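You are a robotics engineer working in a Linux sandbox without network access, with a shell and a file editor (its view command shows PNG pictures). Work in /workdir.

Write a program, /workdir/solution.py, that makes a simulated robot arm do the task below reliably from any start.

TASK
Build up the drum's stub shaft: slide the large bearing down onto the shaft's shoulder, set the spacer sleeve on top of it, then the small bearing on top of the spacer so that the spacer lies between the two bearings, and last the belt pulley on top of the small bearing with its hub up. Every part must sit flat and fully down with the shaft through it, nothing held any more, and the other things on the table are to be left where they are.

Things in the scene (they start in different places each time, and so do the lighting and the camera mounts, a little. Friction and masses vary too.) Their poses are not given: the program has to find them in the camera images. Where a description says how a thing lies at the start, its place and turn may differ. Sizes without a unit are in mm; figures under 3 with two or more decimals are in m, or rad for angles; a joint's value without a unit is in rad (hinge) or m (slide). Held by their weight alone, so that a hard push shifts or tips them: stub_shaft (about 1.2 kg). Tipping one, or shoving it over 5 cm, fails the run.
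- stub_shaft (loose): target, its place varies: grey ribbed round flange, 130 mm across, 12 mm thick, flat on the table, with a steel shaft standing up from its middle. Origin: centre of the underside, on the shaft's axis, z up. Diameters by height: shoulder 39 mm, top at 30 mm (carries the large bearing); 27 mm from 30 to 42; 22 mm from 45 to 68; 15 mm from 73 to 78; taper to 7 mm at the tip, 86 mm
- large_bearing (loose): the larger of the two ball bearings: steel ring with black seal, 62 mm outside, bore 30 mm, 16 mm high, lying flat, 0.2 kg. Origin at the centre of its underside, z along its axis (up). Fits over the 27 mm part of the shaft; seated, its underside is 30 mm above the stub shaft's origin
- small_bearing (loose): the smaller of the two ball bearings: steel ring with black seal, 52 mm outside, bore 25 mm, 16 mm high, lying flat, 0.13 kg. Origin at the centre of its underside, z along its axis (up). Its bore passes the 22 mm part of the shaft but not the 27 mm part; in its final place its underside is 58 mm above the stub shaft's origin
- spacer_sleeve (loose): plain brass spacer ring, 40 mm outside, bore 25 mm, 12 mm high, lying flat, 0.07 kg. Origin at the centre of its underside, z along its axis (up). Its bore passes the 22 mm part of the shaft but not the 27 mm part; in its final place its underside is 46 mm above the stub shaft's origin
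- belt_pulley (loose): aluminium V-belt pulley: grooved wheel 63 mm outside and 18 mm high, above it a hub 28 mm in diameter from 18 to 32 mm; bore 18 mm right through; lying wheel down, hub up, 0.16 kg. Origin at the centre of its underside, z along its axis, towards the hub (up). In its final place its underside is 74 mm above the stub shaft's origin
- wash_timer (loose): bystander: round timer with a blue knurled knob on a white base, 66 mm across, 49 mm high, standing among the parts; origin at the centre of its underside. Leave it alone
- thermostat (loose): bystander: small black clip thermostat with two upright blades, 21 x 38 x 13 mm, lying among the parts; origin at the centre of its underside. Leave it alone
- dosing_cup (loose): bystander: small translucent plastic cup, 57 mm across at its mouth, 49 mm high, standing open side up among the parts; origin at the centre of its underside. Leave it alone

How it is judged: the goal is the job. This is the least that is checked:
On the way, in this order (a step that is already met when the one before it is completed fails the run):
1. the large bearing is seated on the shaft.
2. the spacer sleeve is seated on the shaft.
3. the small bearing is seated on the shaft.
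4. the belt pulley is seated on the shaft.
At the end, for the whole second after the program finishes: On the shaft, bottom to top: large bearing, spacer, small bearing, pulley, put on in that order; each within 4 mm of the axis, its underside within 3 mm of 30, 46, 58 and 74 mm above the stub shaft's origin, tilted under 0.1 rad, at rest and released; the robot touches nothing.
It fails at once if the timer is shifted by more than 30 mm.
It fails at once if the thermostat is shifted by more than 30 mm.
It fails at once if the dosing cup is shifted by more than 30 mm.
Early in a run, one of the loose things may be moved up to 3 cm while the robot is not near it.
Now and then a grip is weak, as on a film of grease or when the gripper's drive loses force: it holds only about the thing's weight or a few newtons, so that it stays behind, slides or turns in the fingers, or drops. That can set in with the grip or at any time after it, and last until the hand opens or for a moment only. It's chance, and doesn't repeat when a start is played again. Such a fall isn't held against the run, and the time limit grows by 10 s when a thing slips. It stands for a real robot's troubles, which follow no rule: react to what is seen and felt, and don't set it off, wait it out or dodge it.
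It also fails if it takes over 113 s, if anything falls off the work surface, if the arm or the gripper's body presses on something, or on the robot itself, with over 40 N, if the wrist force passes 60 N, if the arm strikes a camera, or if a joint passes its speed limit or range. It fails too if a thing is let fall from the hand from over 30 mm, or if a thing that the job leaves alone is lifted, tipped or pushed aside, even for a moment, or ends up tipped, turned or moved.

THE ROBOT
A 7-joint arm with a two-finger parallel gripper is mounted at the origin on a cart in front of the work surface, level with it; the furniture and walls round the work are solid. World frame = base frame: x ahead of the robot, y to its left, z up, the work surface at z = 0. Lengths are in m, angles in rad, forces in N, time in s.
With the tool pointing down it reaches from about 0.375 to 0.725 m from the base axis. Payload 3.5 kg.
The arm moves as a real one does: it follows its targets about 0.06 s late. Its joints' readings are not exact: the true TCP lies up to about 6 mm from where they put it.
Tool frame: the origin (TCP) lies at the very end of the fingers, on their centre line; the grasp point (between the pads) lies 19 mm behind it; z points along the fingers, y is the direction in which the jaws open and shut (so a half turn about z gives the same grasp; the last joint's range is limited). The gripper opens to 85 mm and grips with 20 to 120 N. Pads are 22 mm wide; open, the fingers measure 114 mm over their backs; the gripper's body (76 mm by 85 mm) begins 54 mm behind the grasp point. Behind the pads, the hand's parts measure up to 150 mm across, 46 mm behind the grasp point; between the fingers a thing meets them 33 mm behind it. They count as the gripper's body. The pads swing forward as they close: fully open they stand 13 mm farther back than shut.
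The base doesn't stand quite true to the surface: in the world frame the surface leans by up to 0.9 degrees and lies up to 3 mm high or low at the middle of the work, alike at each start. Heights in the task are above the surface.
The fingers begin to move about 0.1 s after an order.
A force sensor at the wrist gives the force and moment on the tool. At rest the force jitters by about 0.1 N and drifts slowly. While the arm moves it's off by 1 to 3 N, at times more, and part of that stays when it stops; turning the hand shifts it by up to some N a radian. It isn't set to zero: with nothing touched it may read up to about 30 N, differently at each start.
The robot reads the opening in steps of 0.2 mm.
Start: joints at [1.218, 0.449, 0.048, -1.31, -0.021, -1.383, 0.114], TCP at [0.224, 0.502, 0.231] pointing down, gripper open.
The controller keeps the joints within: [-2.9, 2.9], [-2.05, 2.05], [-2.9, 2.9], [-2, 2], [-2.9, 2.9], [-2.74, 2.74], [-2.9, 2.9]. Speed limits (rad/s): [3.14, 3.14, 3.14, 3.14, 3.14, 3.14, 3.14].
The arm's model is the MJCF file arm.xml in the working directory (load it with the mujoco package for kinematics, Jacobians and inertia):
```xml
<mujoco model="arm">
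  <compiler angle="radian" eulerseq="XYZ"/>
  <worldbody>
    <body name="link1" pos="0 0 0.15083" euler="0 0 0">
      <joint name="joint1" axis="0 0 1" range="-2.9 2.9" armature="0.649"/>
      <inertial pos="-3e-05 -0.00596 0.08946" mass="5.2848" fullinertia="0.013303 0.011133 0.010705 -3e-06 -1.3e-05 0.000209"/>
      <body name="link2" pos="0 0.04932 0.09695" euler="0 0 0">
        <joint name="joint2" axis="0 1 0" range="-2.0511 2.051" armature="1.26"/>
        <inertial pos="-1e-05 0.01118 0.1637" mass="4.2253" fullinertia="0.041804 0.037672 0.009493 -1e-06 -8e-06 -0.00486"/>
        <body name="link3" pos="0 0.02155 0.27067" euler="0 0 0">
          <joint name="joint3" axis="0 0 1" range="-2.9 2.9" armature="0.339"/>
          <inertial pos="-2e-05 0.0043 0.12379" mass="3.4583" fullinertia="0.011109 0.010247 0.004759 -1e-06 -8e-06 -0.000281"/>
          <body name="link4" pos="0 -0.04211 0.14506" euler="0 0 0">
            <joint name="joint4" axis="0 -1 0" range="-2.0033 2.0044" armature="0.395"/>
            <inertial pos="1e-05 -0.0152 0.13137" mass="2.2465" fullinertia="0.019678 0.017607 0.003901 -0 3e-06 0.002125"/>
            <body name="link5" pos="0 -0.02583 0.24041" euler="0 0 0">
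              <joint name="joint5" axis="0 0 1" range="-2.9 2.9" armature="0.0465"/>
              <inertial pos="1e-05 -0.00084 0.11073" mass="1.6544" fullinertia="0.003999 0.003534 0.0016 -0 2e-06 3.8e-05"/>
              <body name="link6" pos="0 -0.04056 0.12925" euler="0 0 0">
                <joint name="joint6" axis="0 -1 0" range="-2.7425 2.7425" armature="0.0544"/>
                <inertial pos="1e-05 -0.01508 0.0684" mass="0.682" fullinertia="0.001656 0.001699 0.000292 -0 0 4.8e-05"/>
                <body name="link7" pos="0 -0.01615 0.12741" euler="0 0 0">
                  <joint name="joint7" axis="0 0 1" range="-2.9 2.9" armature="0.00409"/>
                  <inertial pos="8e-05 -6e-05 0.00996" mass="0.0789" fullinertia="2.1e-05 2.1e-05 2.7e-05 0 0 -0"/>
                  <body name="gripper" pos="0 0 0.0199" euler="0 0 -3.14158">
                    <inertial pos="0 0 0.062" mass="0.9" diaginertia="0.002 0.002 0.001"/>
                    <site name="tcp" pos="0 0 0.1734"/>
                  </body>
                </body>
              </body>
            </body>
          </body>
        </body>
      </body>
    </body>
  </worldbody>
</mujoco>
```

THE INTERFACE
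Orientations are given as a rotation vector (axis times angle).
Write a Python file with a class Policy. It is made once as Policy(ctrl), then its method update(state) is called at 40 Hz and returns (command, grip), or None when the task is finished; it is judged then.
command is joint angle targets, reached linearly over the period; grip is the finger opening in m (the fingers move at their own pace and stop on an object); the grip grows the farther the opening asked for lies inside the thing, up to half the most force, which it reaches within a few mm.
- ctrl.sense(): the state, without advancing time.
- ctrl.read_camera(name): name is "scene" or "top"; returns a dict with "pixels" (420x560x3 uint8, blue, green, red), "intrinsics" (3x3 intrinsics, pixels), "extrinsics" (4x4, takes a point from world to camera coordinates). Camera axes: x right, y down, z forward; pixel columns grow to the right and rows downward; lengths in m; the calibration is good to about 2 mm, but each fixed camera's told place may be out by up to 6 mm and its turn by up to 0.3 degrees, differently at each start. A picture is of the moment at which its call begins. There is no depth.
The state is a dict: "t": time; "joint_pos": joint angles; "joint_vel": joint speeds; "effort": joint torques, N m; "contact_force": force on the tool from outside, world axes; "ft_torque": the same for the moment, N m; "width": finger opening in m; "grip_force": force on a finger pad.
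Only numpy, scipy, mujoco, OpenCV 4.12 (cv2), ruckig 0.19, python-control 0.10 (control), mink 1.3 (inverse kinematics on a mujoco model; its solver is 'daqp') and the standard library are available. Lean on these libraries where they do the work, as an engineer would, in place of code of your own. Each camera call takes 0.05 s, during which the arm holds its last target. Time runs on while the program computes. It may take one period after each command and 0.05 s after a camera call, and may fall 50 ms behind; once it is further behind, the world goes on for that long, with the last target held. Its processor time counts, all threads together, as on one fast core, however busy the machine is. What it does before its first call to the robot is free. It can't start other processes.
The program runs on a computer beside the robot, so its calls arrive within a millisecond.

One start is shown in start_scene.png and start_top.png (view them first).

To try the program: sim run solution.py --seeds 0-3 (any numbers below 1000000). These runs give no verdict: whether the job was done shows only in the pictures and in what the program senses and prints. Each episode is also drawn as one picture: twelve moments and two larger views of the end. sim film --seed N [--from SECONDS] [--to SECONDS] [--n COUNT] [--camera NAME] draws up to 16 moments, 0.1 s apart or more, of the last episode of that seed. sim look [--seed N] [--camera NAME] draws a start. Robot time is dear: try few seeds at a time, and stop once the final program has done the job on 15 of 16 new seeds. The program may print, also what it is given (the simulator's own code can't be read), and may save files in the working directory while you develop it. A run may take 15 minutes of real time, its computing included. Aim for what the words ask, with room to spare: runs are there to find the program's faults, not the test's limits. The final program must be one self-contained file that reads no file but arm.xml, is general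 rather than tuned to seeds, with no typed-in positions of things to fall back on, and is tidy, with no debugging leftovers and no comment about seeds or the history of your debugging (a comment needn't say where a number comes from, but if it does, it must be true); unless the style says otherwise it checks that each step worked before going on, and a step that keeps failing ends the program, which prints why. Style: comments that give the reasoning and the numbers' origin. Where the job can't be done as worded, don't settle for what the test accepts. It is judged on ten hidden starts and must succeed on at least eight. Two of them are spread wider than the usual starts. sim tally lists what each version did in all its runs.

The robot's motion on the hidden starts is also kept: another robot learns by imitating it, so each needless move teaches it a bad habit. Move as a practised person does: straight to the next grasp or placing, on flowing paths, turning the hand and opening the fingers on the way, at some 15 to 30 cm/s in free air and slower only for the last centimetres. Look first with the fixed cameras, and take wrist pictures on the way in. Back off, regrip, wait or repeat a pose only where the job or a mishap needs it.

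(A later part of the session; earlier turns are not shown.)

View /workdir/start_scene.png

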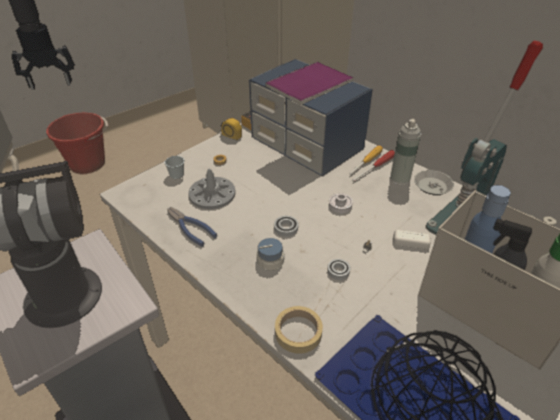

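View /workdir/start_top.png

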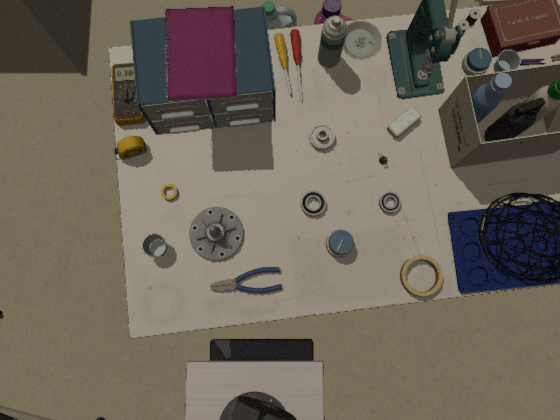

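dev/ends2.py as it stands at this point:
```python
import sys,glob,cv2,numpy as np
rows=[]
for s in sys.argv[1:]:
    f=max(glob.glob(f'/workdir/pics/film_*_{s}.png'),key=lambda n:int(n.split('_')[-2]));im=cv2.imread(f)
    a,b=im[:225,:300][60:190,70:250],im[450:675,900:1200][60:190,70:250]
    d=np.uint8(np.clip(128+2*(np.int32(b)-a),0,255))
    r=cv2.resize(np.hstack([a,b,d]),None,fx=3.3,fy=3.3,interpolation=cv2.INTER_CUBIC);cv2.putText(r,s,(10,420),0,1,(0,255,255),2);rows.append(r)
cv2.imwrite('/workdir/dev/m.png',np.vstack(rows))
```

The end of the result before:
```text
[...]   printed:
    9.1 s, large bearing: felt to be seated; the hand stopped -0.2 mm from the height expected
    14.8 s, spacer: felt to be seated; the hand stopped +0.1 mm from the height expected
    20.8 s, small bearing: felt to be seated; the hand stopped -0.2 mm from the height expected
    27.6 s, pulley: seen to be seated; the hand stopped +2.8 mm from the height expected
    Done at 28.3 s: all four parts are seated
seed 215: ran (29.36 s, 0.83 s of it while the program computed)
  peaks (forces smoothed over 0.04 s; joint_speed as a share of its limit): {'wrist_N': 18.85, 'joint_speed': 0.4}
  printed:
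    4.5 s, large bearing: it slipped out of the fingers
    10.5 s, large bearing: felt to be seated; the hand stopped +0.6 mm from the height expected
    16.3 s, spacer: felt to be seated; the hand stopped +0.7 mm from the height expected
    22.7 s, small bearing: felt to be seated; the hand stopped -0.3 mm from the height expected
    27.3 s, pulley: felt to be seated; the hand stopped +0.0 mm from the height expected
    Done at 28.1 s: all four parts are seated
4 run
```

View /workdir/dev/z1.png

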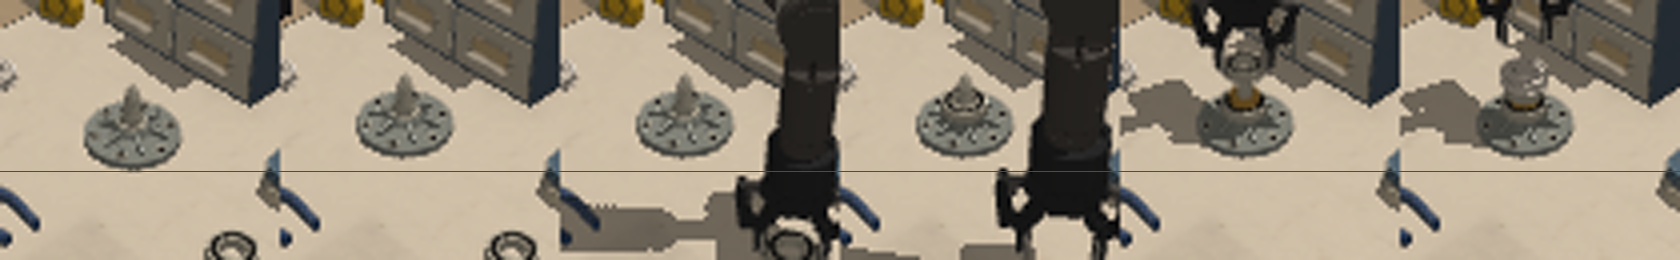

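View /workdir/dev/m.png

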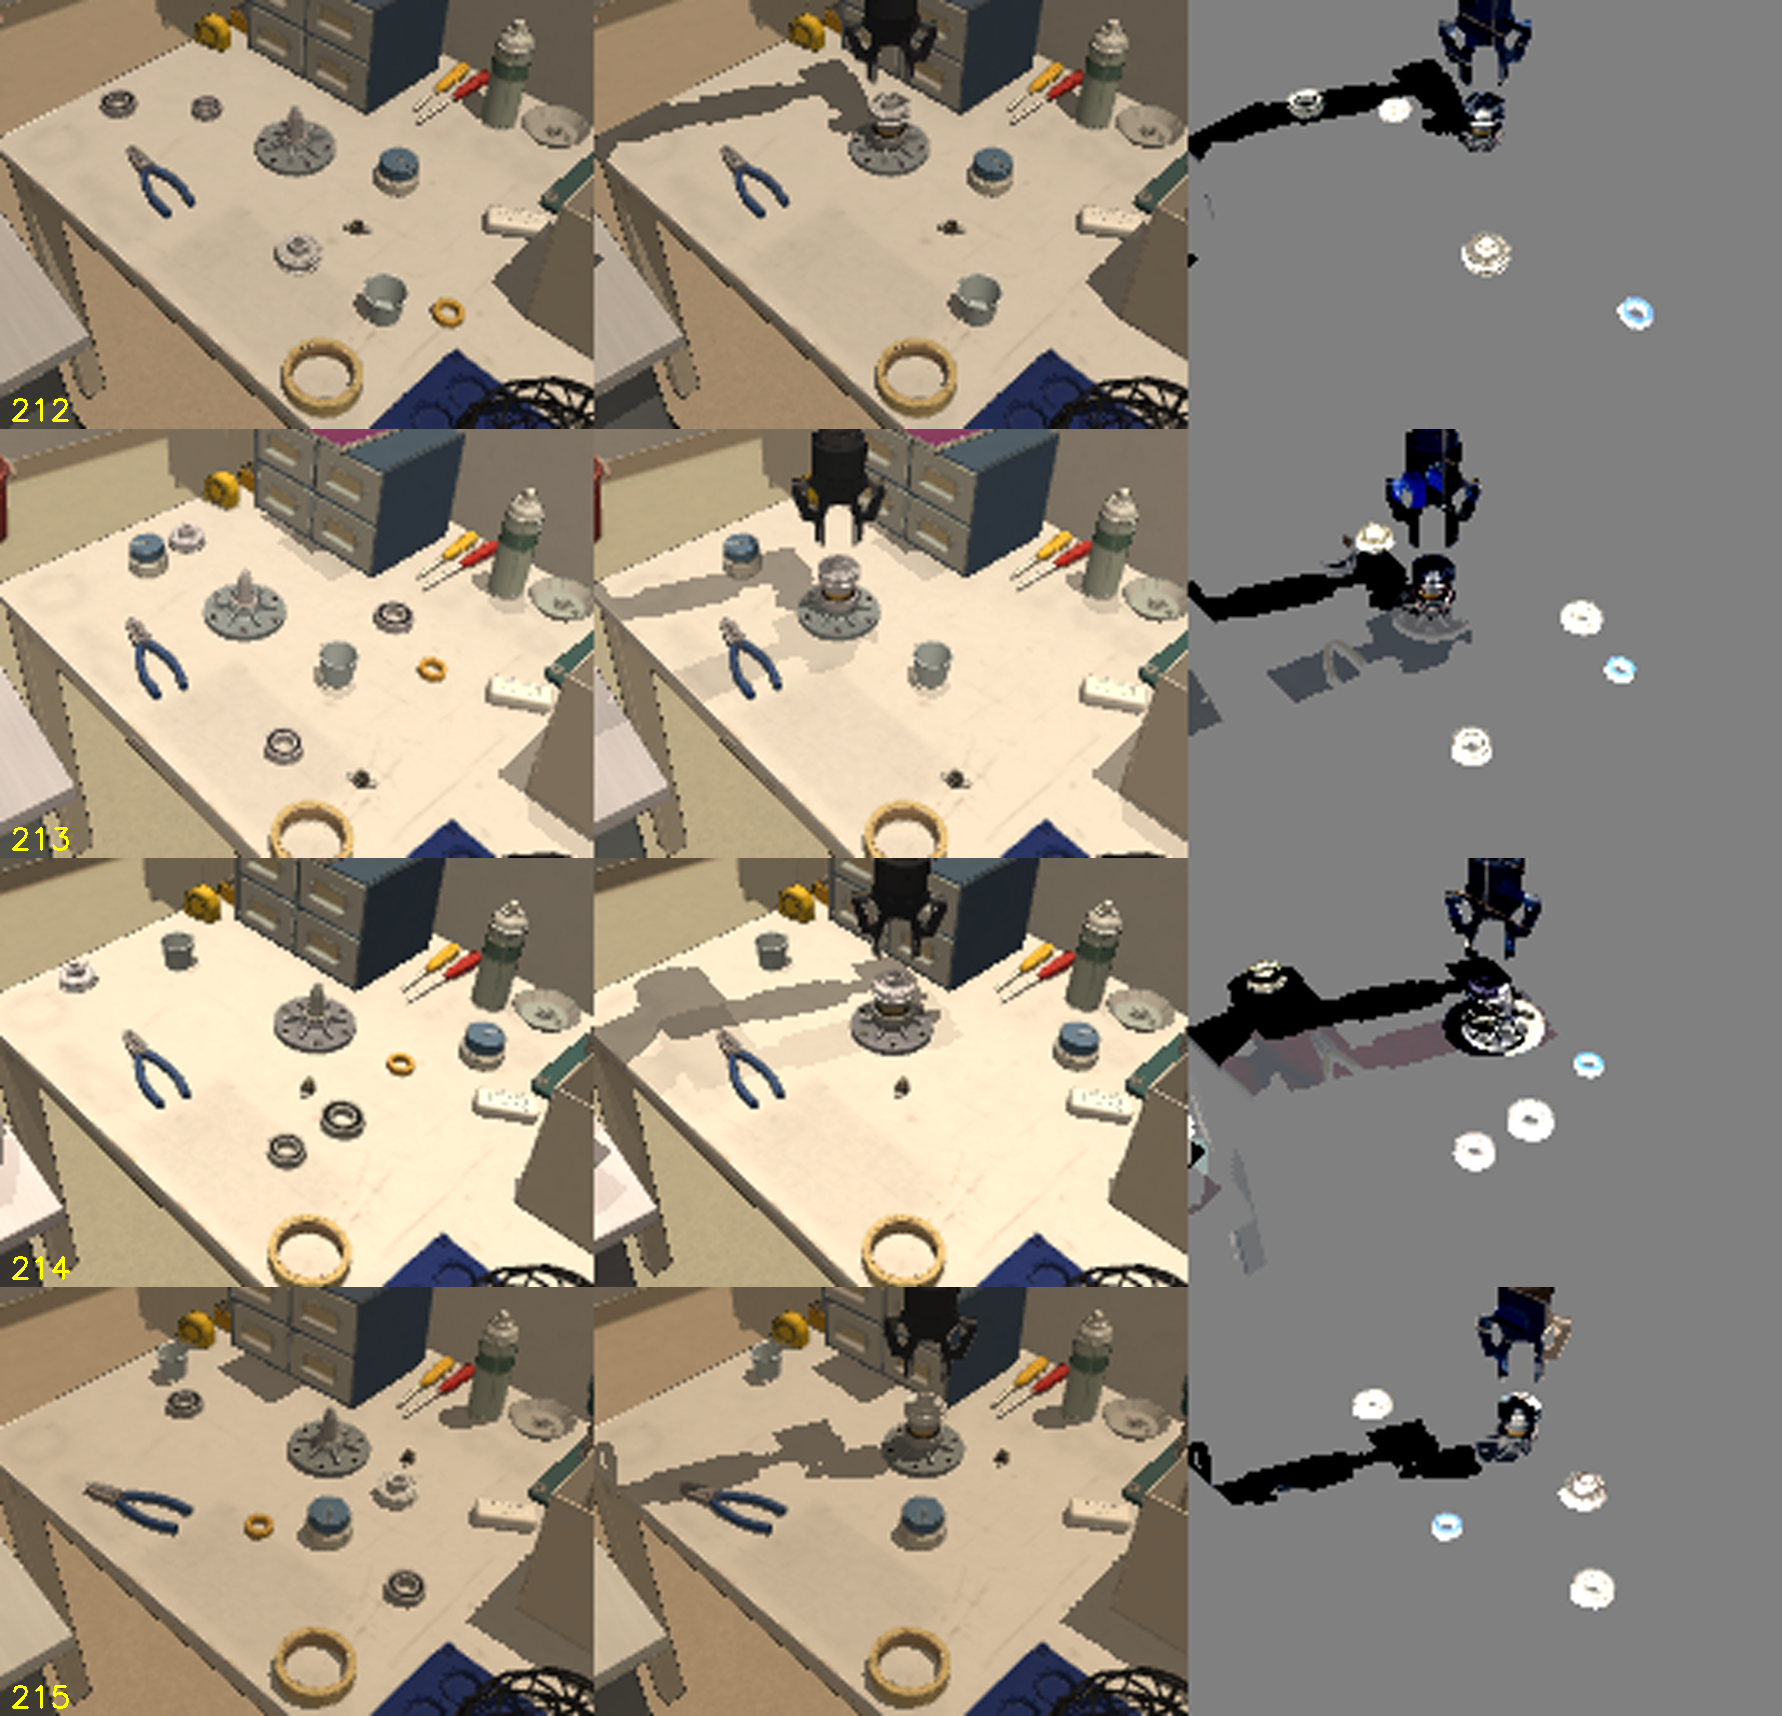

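```bash
cd /workdir && sim run solution.py --seeds 216-219 2>&1 | grep -v drawn; python dev/ends2.py 216 217 218 219; python - <<'EOF'
import cv2,numpy as np,glob
g=lambda s:cv2.imread(glob.glob('/workdir/pics/film_*_%d.png'%s)[0])
im=g(214)
fr=[im[225*(k//4):225*(k//4)+225,300*(k%4):300*(k%4)+300][70:135,125:195] for k in (0,1,2,4,8,11)]
o=cv2.resize(np.hstack(fr),None,fx=4,fy=4,interpolation=cv2.INTER_CUBIC)
z=[cv2.resize(g(s)[675+y-45:675+y+25,600+x-35:600+x+35],(560,560),interpolation=cv2.INTER_CUBIC) for s,x,y in((214,320,220),(212,319,210),(213,288,230))]
cv2.imwrite('/workdir/dev/z1.png',np.vstack([o,np.hstack(z)]))
EOF
```

View /workdir/dev/z1.png

View /workdir/dev/m.png

```text
seed 216: ran (29.82 s, 0.82 s of it while the program computed)
  peaks (forces smoothed over 0.04 s; joint_speed as a share of its limit): {'wrist_N': 19.89, 'joint_speed': 0.25}
  printed:
    9.0 s, large bearing: felt to be seated; the hand stopped +0.1 mm from the height expected
    15.6 s, spacer: felt to be seated; the hand stopped +0.4 mm from the height expected
    21.1 s, small bearing: felt to be seated; the hand stopped +0.3 mm from the height expected
    27.8 s, pulley: felt to be seated; the hand stopped +0.2 mm from the height expected
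    Done at 28.5 s: all four parts are seated
seed 217: ran (31.39 s, 0.79 s of it while the program computed)
  peaks (forces smoothed over 0.04 s; joint_speed as a share of its limit): {'wrist_N': 16.64, 'joint_speed': 0.35}
  printed:
    13.5 s, large bearing: felt to be seated; the hand stopped -0.3 mm from the height expected
    19.4 s, spacer: felt to be seated; the hand stopped -0.2 mm from the height expected
    24.9 s, small bearing: felt to be seated; the hand stopped +0.1 mm from the height expected
    29.4 s, pulley: felt to be seated; the hand stopped +1.5 mm from the height expected
    Done at 30.1 s: all four parts are seated
seed 218: ran (26.33 s, 0.81 s of it while the program computed)
  peaks (forces smoothed over 0.04 s; joint_speed as a share of its limit): {'wrist_N': 24.38, 'joint_speed': 0.34}
  printed:
    8.0 s, large bearing: felt to be seated; the hand stopped +0.4 mm from the height expected
    13.4 s, spacer: felt to be seated; the hand stopped +0.4 mm from the height expected
    18.8 s, small bearing: felt to be seated; the hand stopped +0.4 mm from the height expected
    24.3 s, pulley: felt to be seated; the hand stopped -0.2 mm from the height expected
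    Done at 25.0 s: all four parts are seated
seed 219: ran (32.48 s, 0.86 s of it while the program computed)
  peaks (forces smoothed over 0.04 s; joint_speed as a share of its limit): {'wrist_N': 23.03, 'joint_speed': 0.33}
  printed:
    5.7 s, large bearing: the grip went weak
    11.4 s, large bearing: felt to be seated; the hand stopped -0.0 mm from the height expected
    19.0 s, spacer: felt to be seated; the hand stopped -0.4 mm from the height expected
    24.6 s, small bearing: felt to be seated; the hand stopped -0.3 mm from the height expected
    30.5 s, pulley: felt to be seated; the hand stopped -0.3 mm from the height expected
    Done at 31.2 s: all four parts are seated
4 run
```

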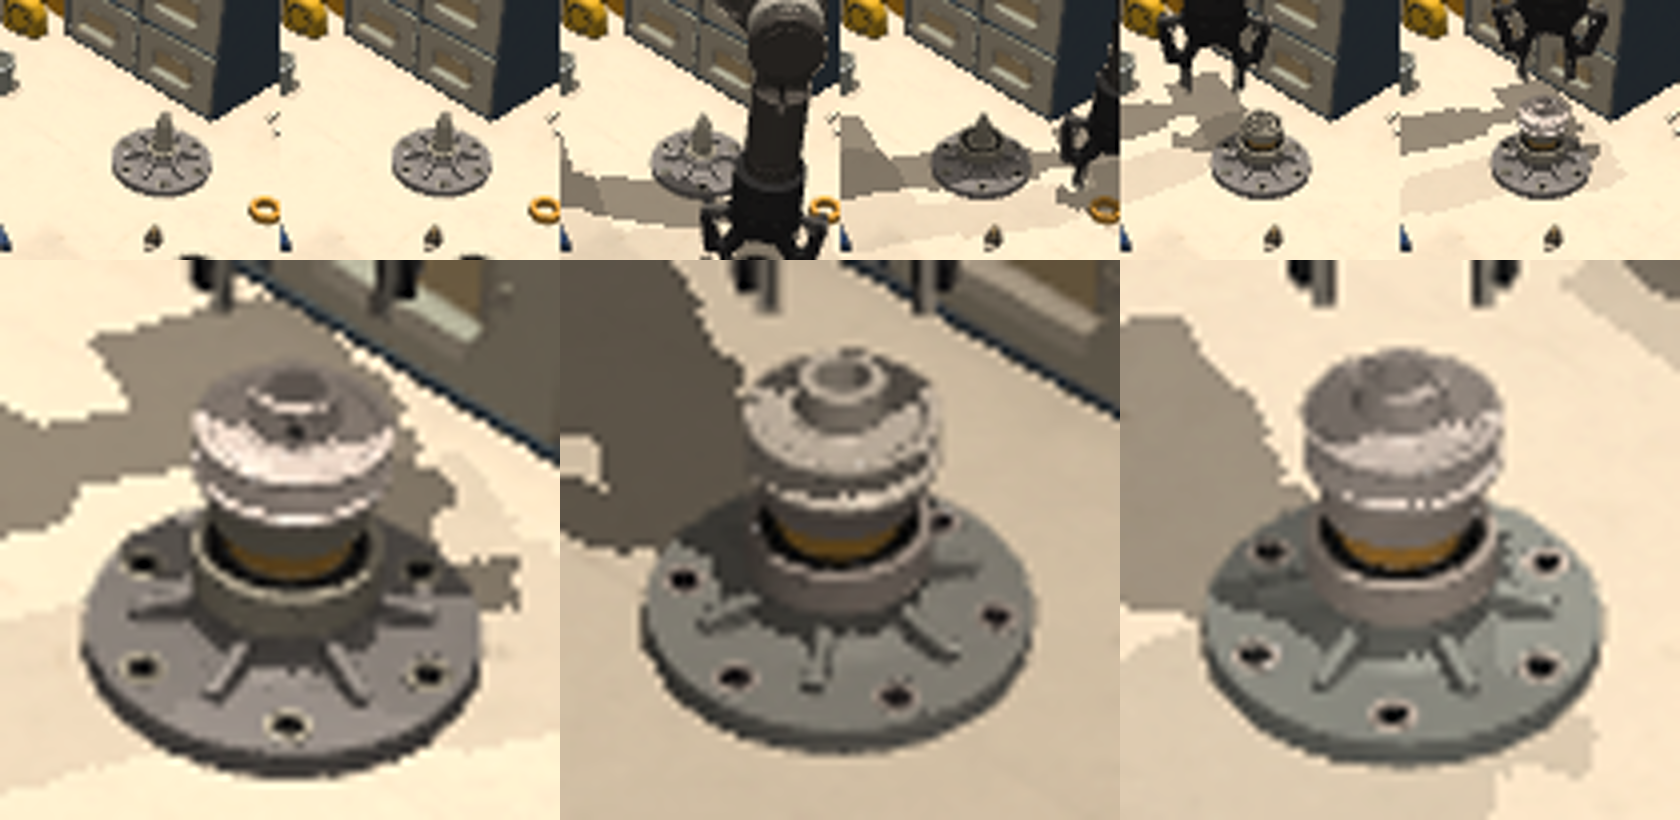

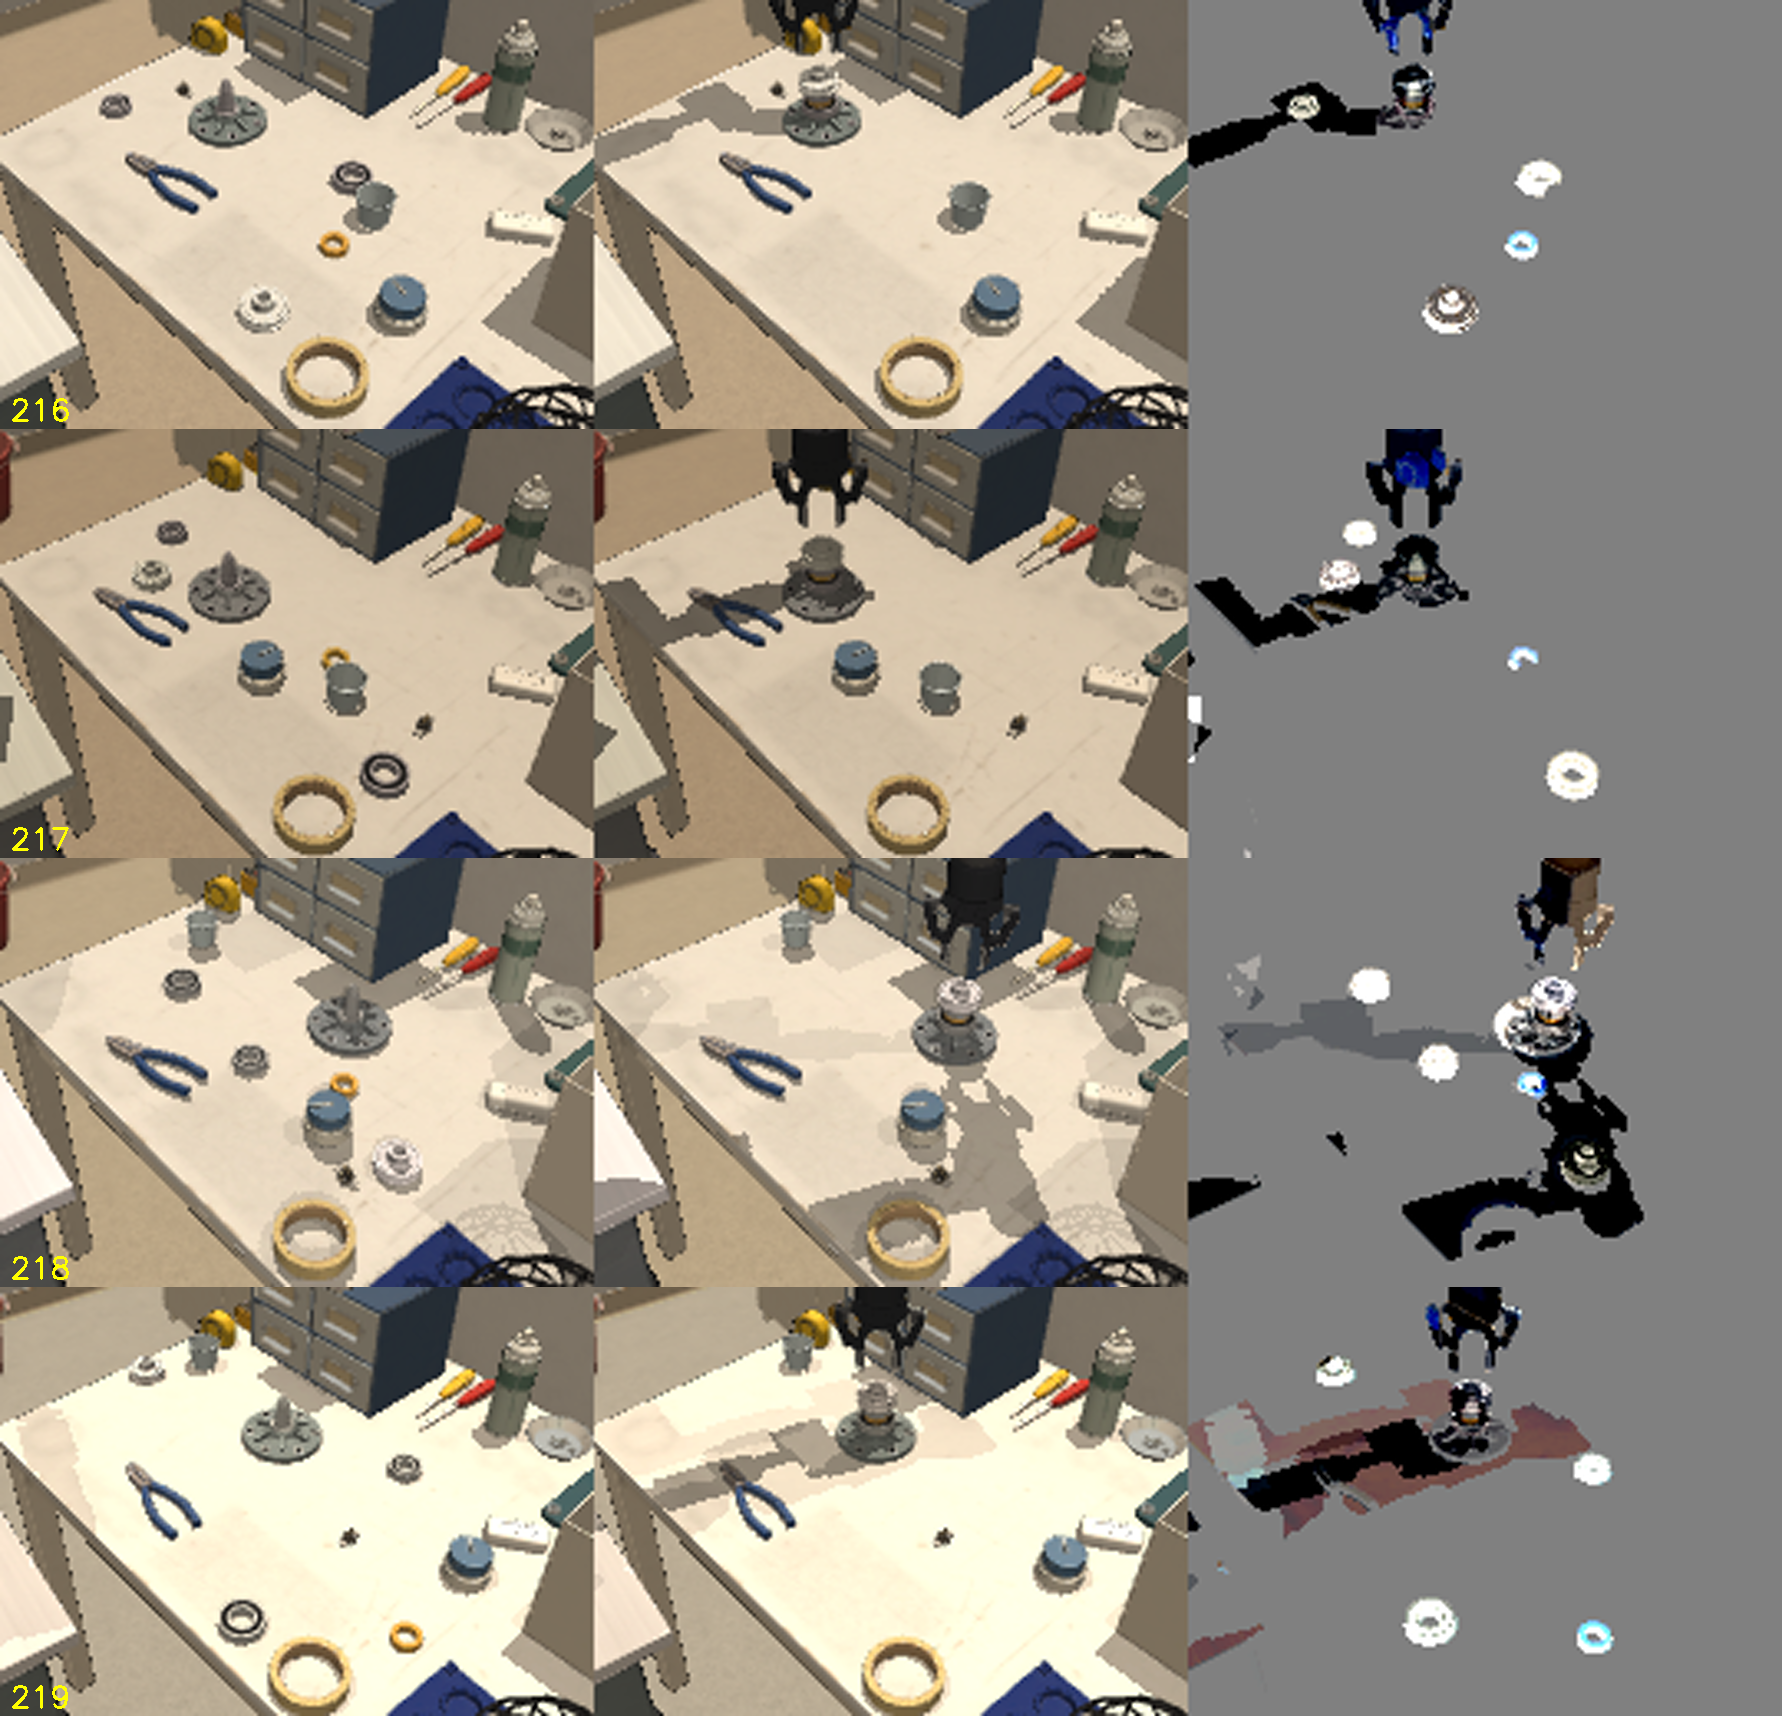

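```bash
cd /workdir && sim film --seed 217 --from 0 --to 13.5 --n 16 --camera scene; sim film --seed 214 --from 2.6 --to 5.4 --n 8 --camera scene; sim film --seed 218 --from 0.5 --to 5.4 --n 8 --camera scene; python - <<'EOF'
import cv2,numpy as np,glob,os
g=lambda s:cv2.imread(max(glob.glob('/workdir/pics/part_*_%d.png'%s),key=os.path.getmtime))
a,b=g(214),g(218);print(a.shape,b.shape)
cv2.imwrite('/workdir/dev/z1.png',np.vstack([a,b]));cv2.imwrite('/workdir/dev/z2.png',g(217))
EOF
```

View /workdir/dev/z1.png

View /workdir/dev/z2.png

```text
picture: /workdir/pics/part_2_217.png
picture: /workdir/pics/part_3_214.png
picture: /workdir/pics/part_4_218.png
(900, 1200, 3) (900, 1200, 3)
```

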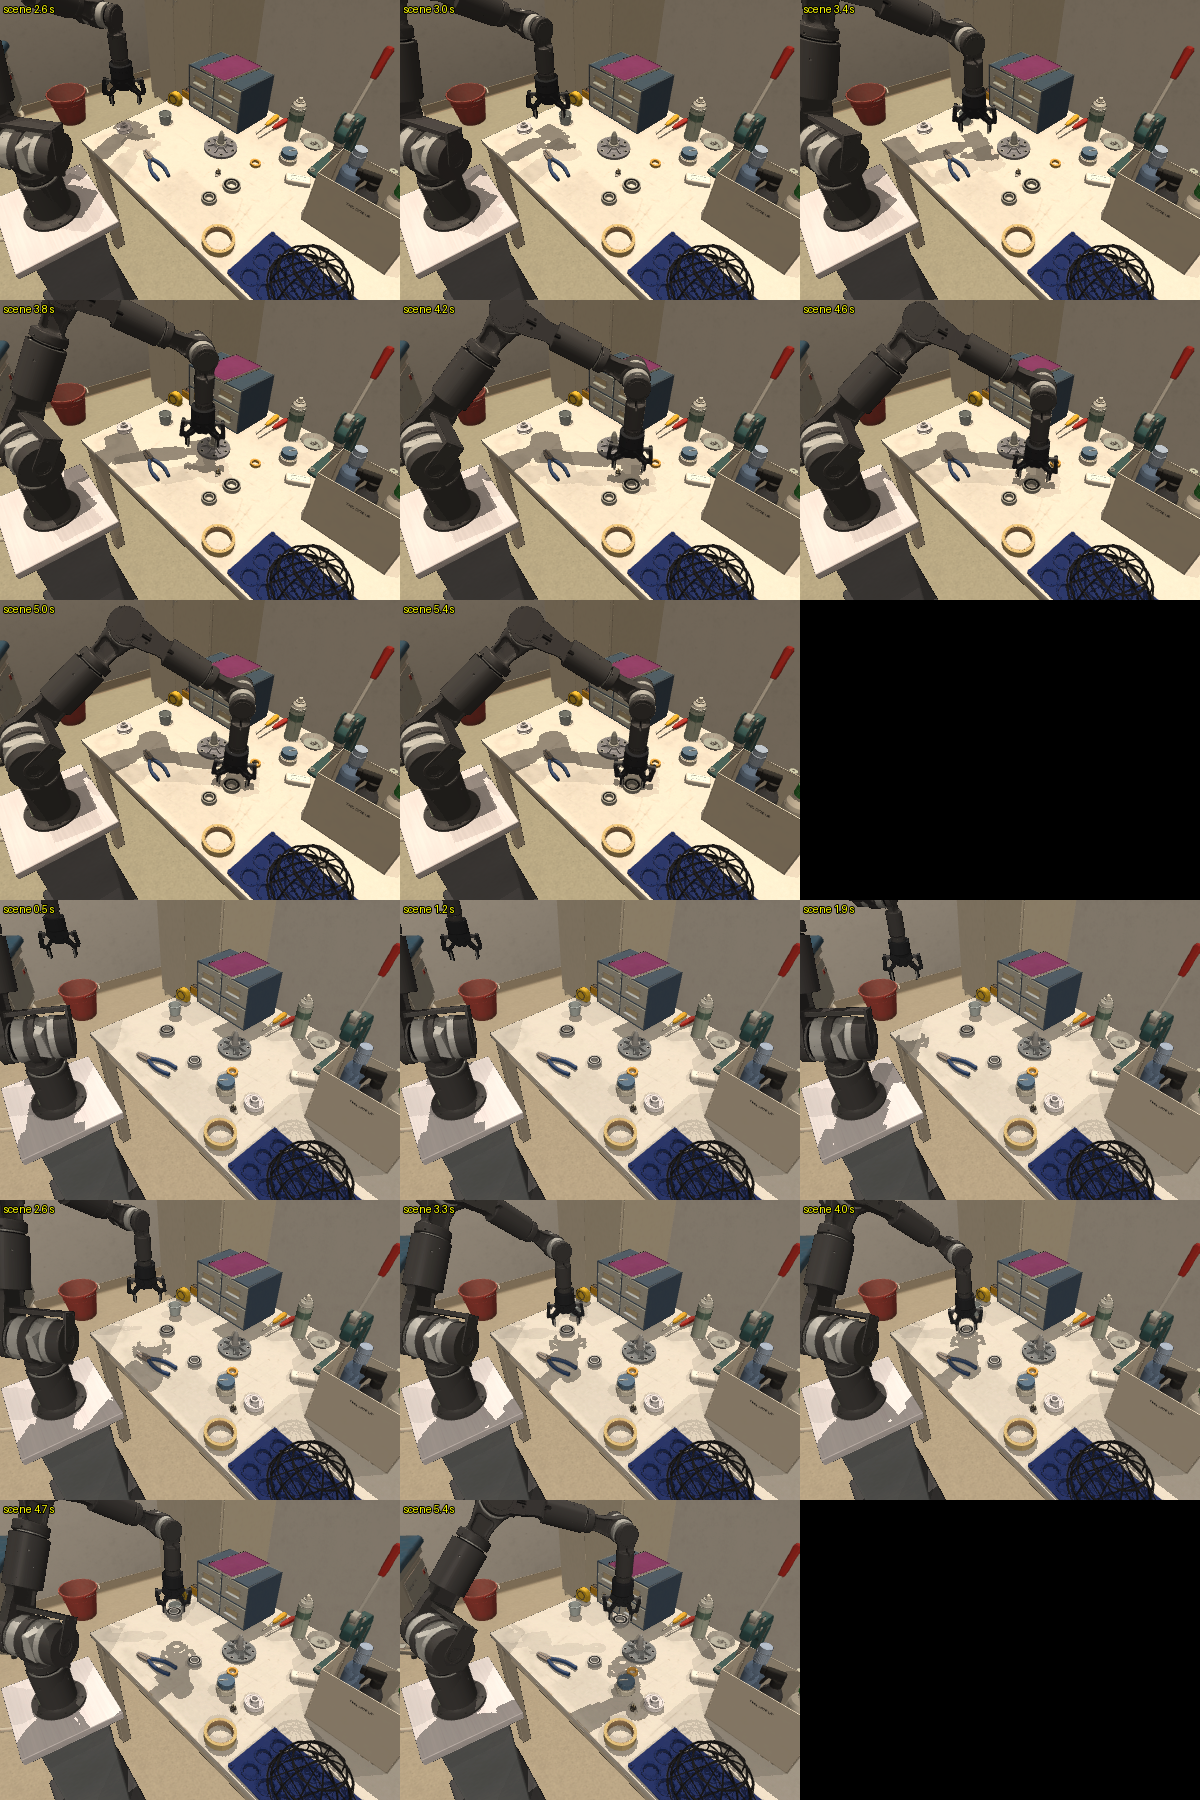

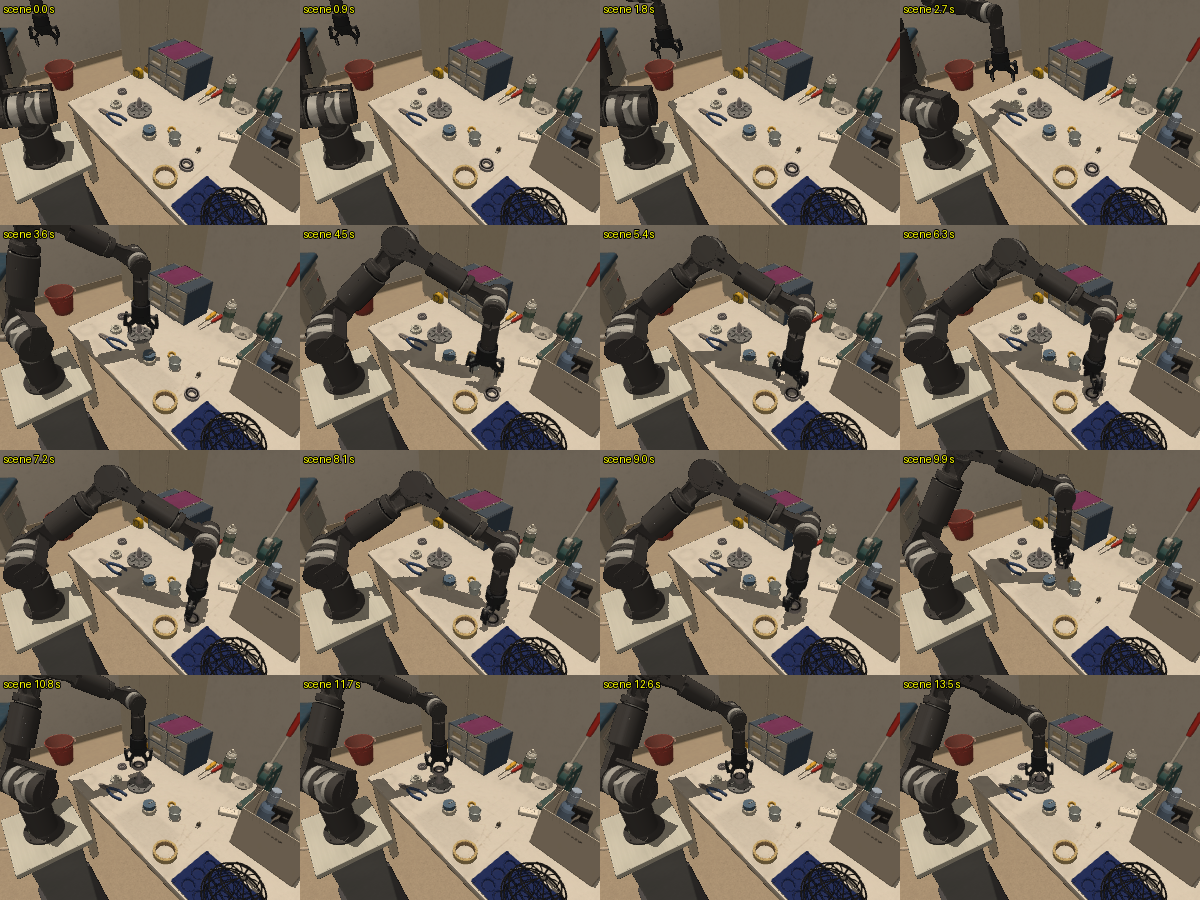

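```bash
cd /workdir && md5sum solution.py && sim run solution.py --seeds 220-223 2>&1 | grep -v drawn; python dev/ends2.py 220 221 222 223
```

View /workdir/dev/m.png

```text
8228e0af81a6bd680bc0b97826998036  solution.py
seed 220: ran (28.57 s, 0.79 s of it while the program computed)
  peaks (forces smoothed over 0.04 s; joint_speed as a share of its limit): {'wrist_N': 19.94, 'joint_speed': 0.26}
  printed:
    9.3 s, large bearing: felt to be seated; the hand stopped +0.2 mm from the height expected
    14.7 s, spacer: felt to be seated; the hand stopped +1.1 mm from the height expected
    20.4 s, small bearing: felt to be seated; the hand stopped +0.1 mm from the height expected
    26.5 s, pulley: felt to be seated; the hand stopped -0.3 mm from the height expected
    Done at 27.3 s: all four parts are seated
seed 221: ran (31.2 s, 0.78 s of it while the program computed)
  peaks (forces smoothed over 0.04 s; joint_speed as a share of its limit): {'wrist_N': 18.89, 'joint_speed': 0.34}
  printed:
    9.6 s, large bearing: felt to be seated; the hand stopped -0.1 mm from the height expected
    16.9 s, spacer: felt to be seated; the hand stopped -0.1 mm from the height expected
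    22.6 s, small bearing: felt to be seated; the hand stopped -0.0 mm from the height expected
    29.2 s, pulley: felt to be seated; the hand stopped +0.2 mm from the height expected
    Done at 29.9 s: all four parts are seated
seed 222: ran (26.34 s, 0.79 s of it while the program computed)
  peaks (forces smoothed over 0.04 s; joint_speed as a share of its limit): {'wrist_N': 16.34, 'joint_speed': 0.27}
  printed:
    7.7 s, large bearing: felt to be seated; the hand stopped +0.3 mm from the height expected
    13.9 s, spacer: felt to be seated; the hand stopped +0.8 mm from the height expected
    19.7 s, small bearing: felt to be seated; the hand stopped -0.4 mm from the height expected
    24.3 s, pulley: felt to be seated; the hand stopped +0.3 mm from the height expected
    Done at 25.0 s: all four parts are seated
seed 223: ran (29.9 s, 0.78 s of it while the program computed)
  peaks (forces smoothed over 0.04 s; joint_speed as a share of its limit): {'wrist_N': 15.13, 'joint_speed': 0.27}
  printed:
    10.1 s, large bearing: felt to be seated; the hand stopped -0.1 mm from the height expected
    16.6 s, spacer: felt to be seated; the hand stopped +0.5 mm from the height expected
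    23.2 s, small bearing: felt to be seated; the hand stopped +0.5 mm from the height expected
    27.9 s, pulley: felt to be seated; the hand stopped -0.4 mm from the height expected
    Done at 28.6 s: all four parts are seated
4 run
```

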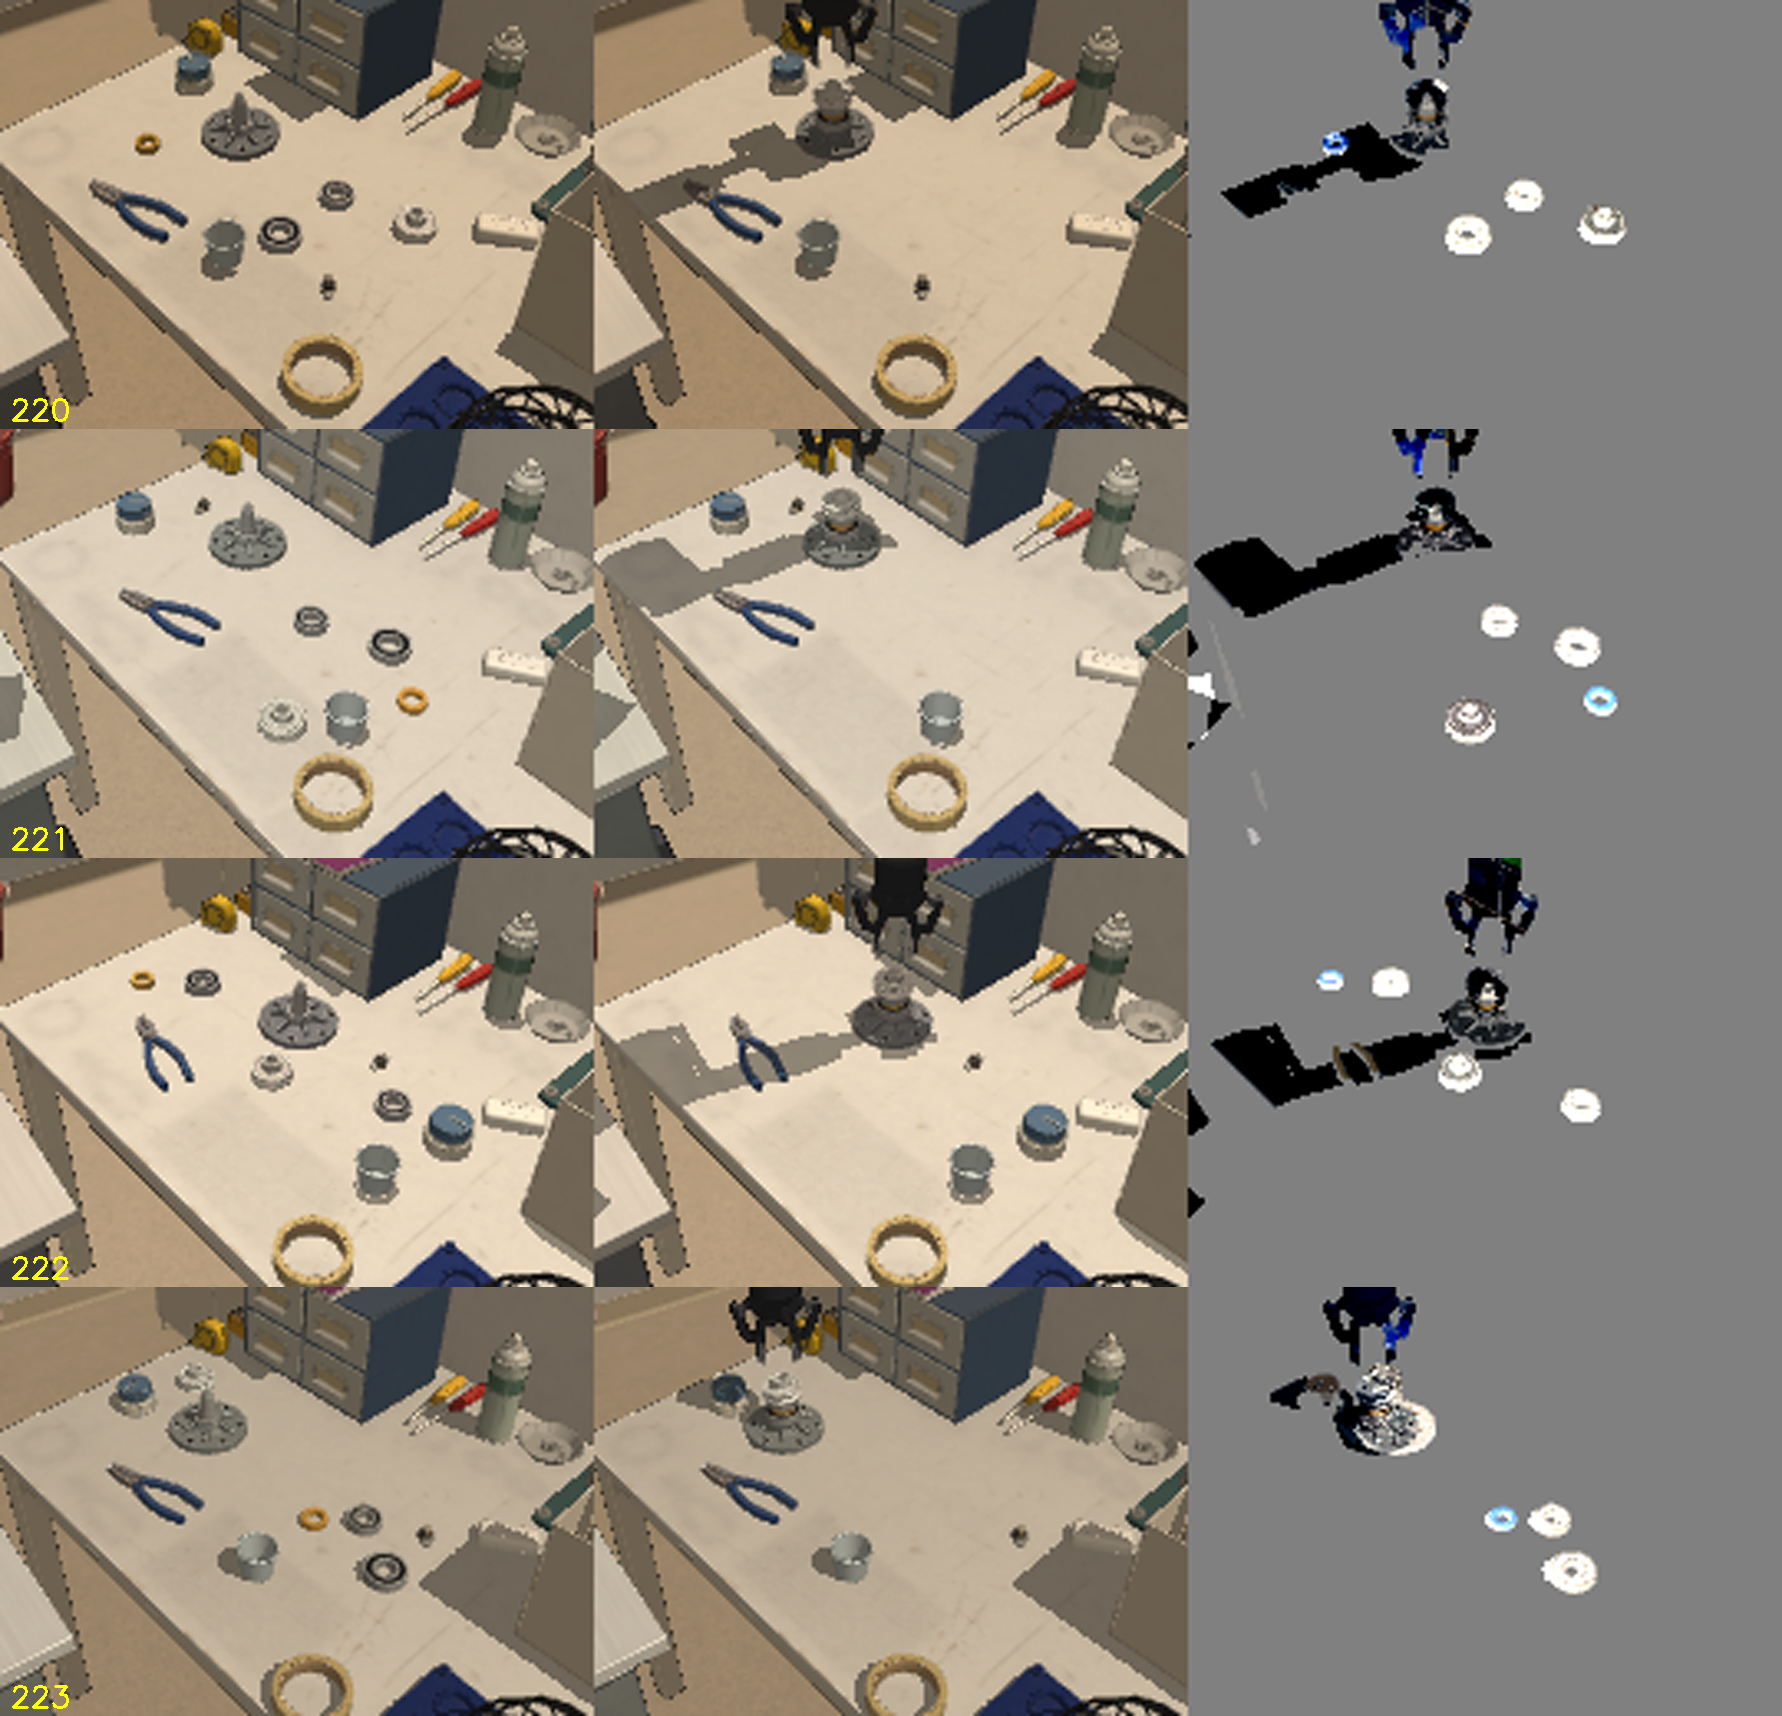

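```bash
cd /workdir && sim film --seed 223 --from 0.5 --to 6.0 --n 12 --camera scene; cp $(ls -t pics/part_*_223.png | head -1) dev/z1.png; sim tally | tail -25 | cut -c1-220; grep -n -i -E "seed|debug|note\(|open\(" solution.py; md5sum solution.py; wc -l solution.py
```

View /workdir/dev/z1.png

```text
picture: /workdir/pics/part_5_223.png
versions 1-8: 60 runs
version 9, dev/dbg.py: 6 runs, on seeds 6-11; peak wrist force 21 N, highest fall 0 mm, largest shift of a thing to be left alone 0 mm
version 10, dev/dbg.py: 4 runs, on seeds 102,111,114,117; peak wrist force 19 N, highest fall 0 mm, largest shift of a thing to be left alone 0 mm
version 11, dev/dbg.py: 1 runs, on seeds 113; peak wrist force 20 N, highest fall 0 mm, largest shift of a thing to be left alone 0 mm
version 12, dev/dbg.py: 1 runs, on seeds 116; peak wrist force 19 N, highest fall 0 mm, largest shift of a thing to be left alone 0 mm
version 13, dev/dbg.py: 2 runs, on seeds 118-119; peak wrist force 40 N, highest fall 36 mm, largest shift of a thing to be left alone 0 mm
version 14, dev/dbg.py: 1 runs, on seeds 119; peak wrist force 20 N, highest fall 29 mm, largest shift of a thing to be left alone 0 mm
version 15, dev/dbg.py: 1 runs, on seeds 122; peak wrist force 19 N, highest fall 11 mm, largest shift of a thing to be left alone 0 mm
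version 16, dev/dbg.py: 1 runs, on seeds 125; peak wrist force 18 N, highest fall 65 mm, largest shift of a thing to be left alone 0 mm
version 17, solution.py: 8 runs, on seeds 200-207; peak wrist force 24 N, highest fall 44 mm, largest shift of a thing to be left alone 0 mm
version 18, dev/dbg.py: 2 runs, on seeds 204,207; peak wrist force 20 N, highest fall 0 mm, largest shift of a thing to be left alone 0 mm
version 19, dev/dbg.py: 2 runs, on seeds 204,207; peak wrist force 19 N, highest fall 0 mm, largest shift of a thing to be left alone 0 mm
version 20, solution.py as it stands: 16 runs, on seeds 208-223; peak wrist force 24 N, highest fall 0 mm, largest shift of a thing to be left alone 0 mm
8228e0af81a6bd680bc0b97826998036  solution.py
1221 solution.py
```

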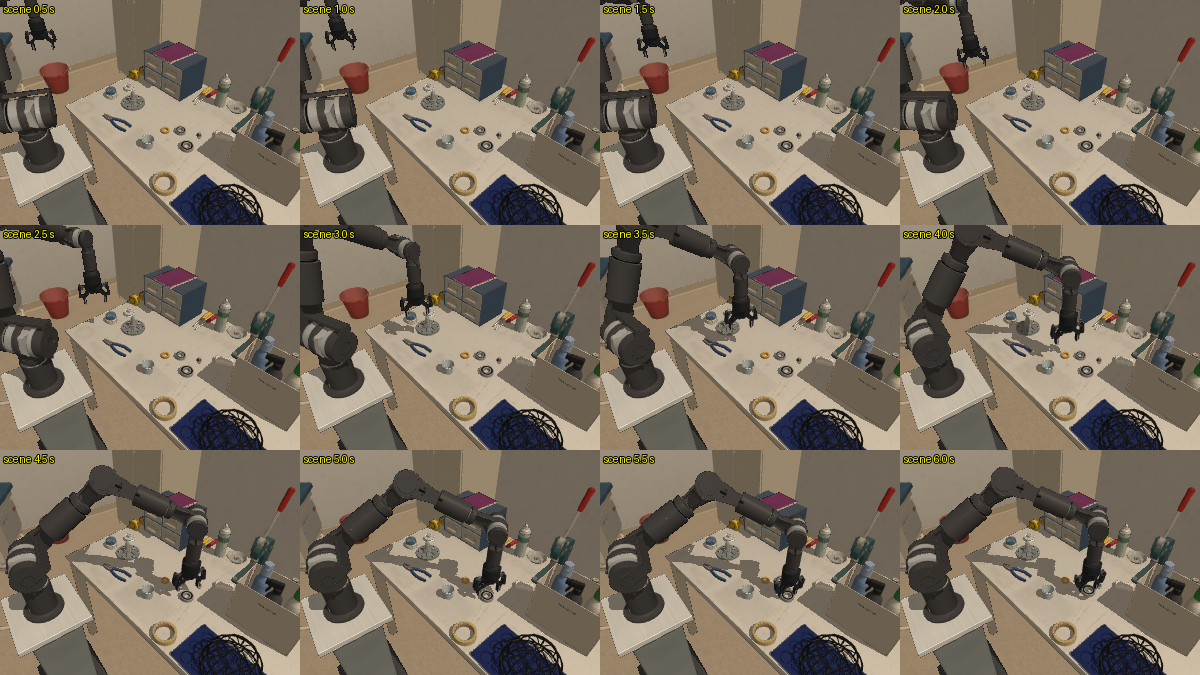

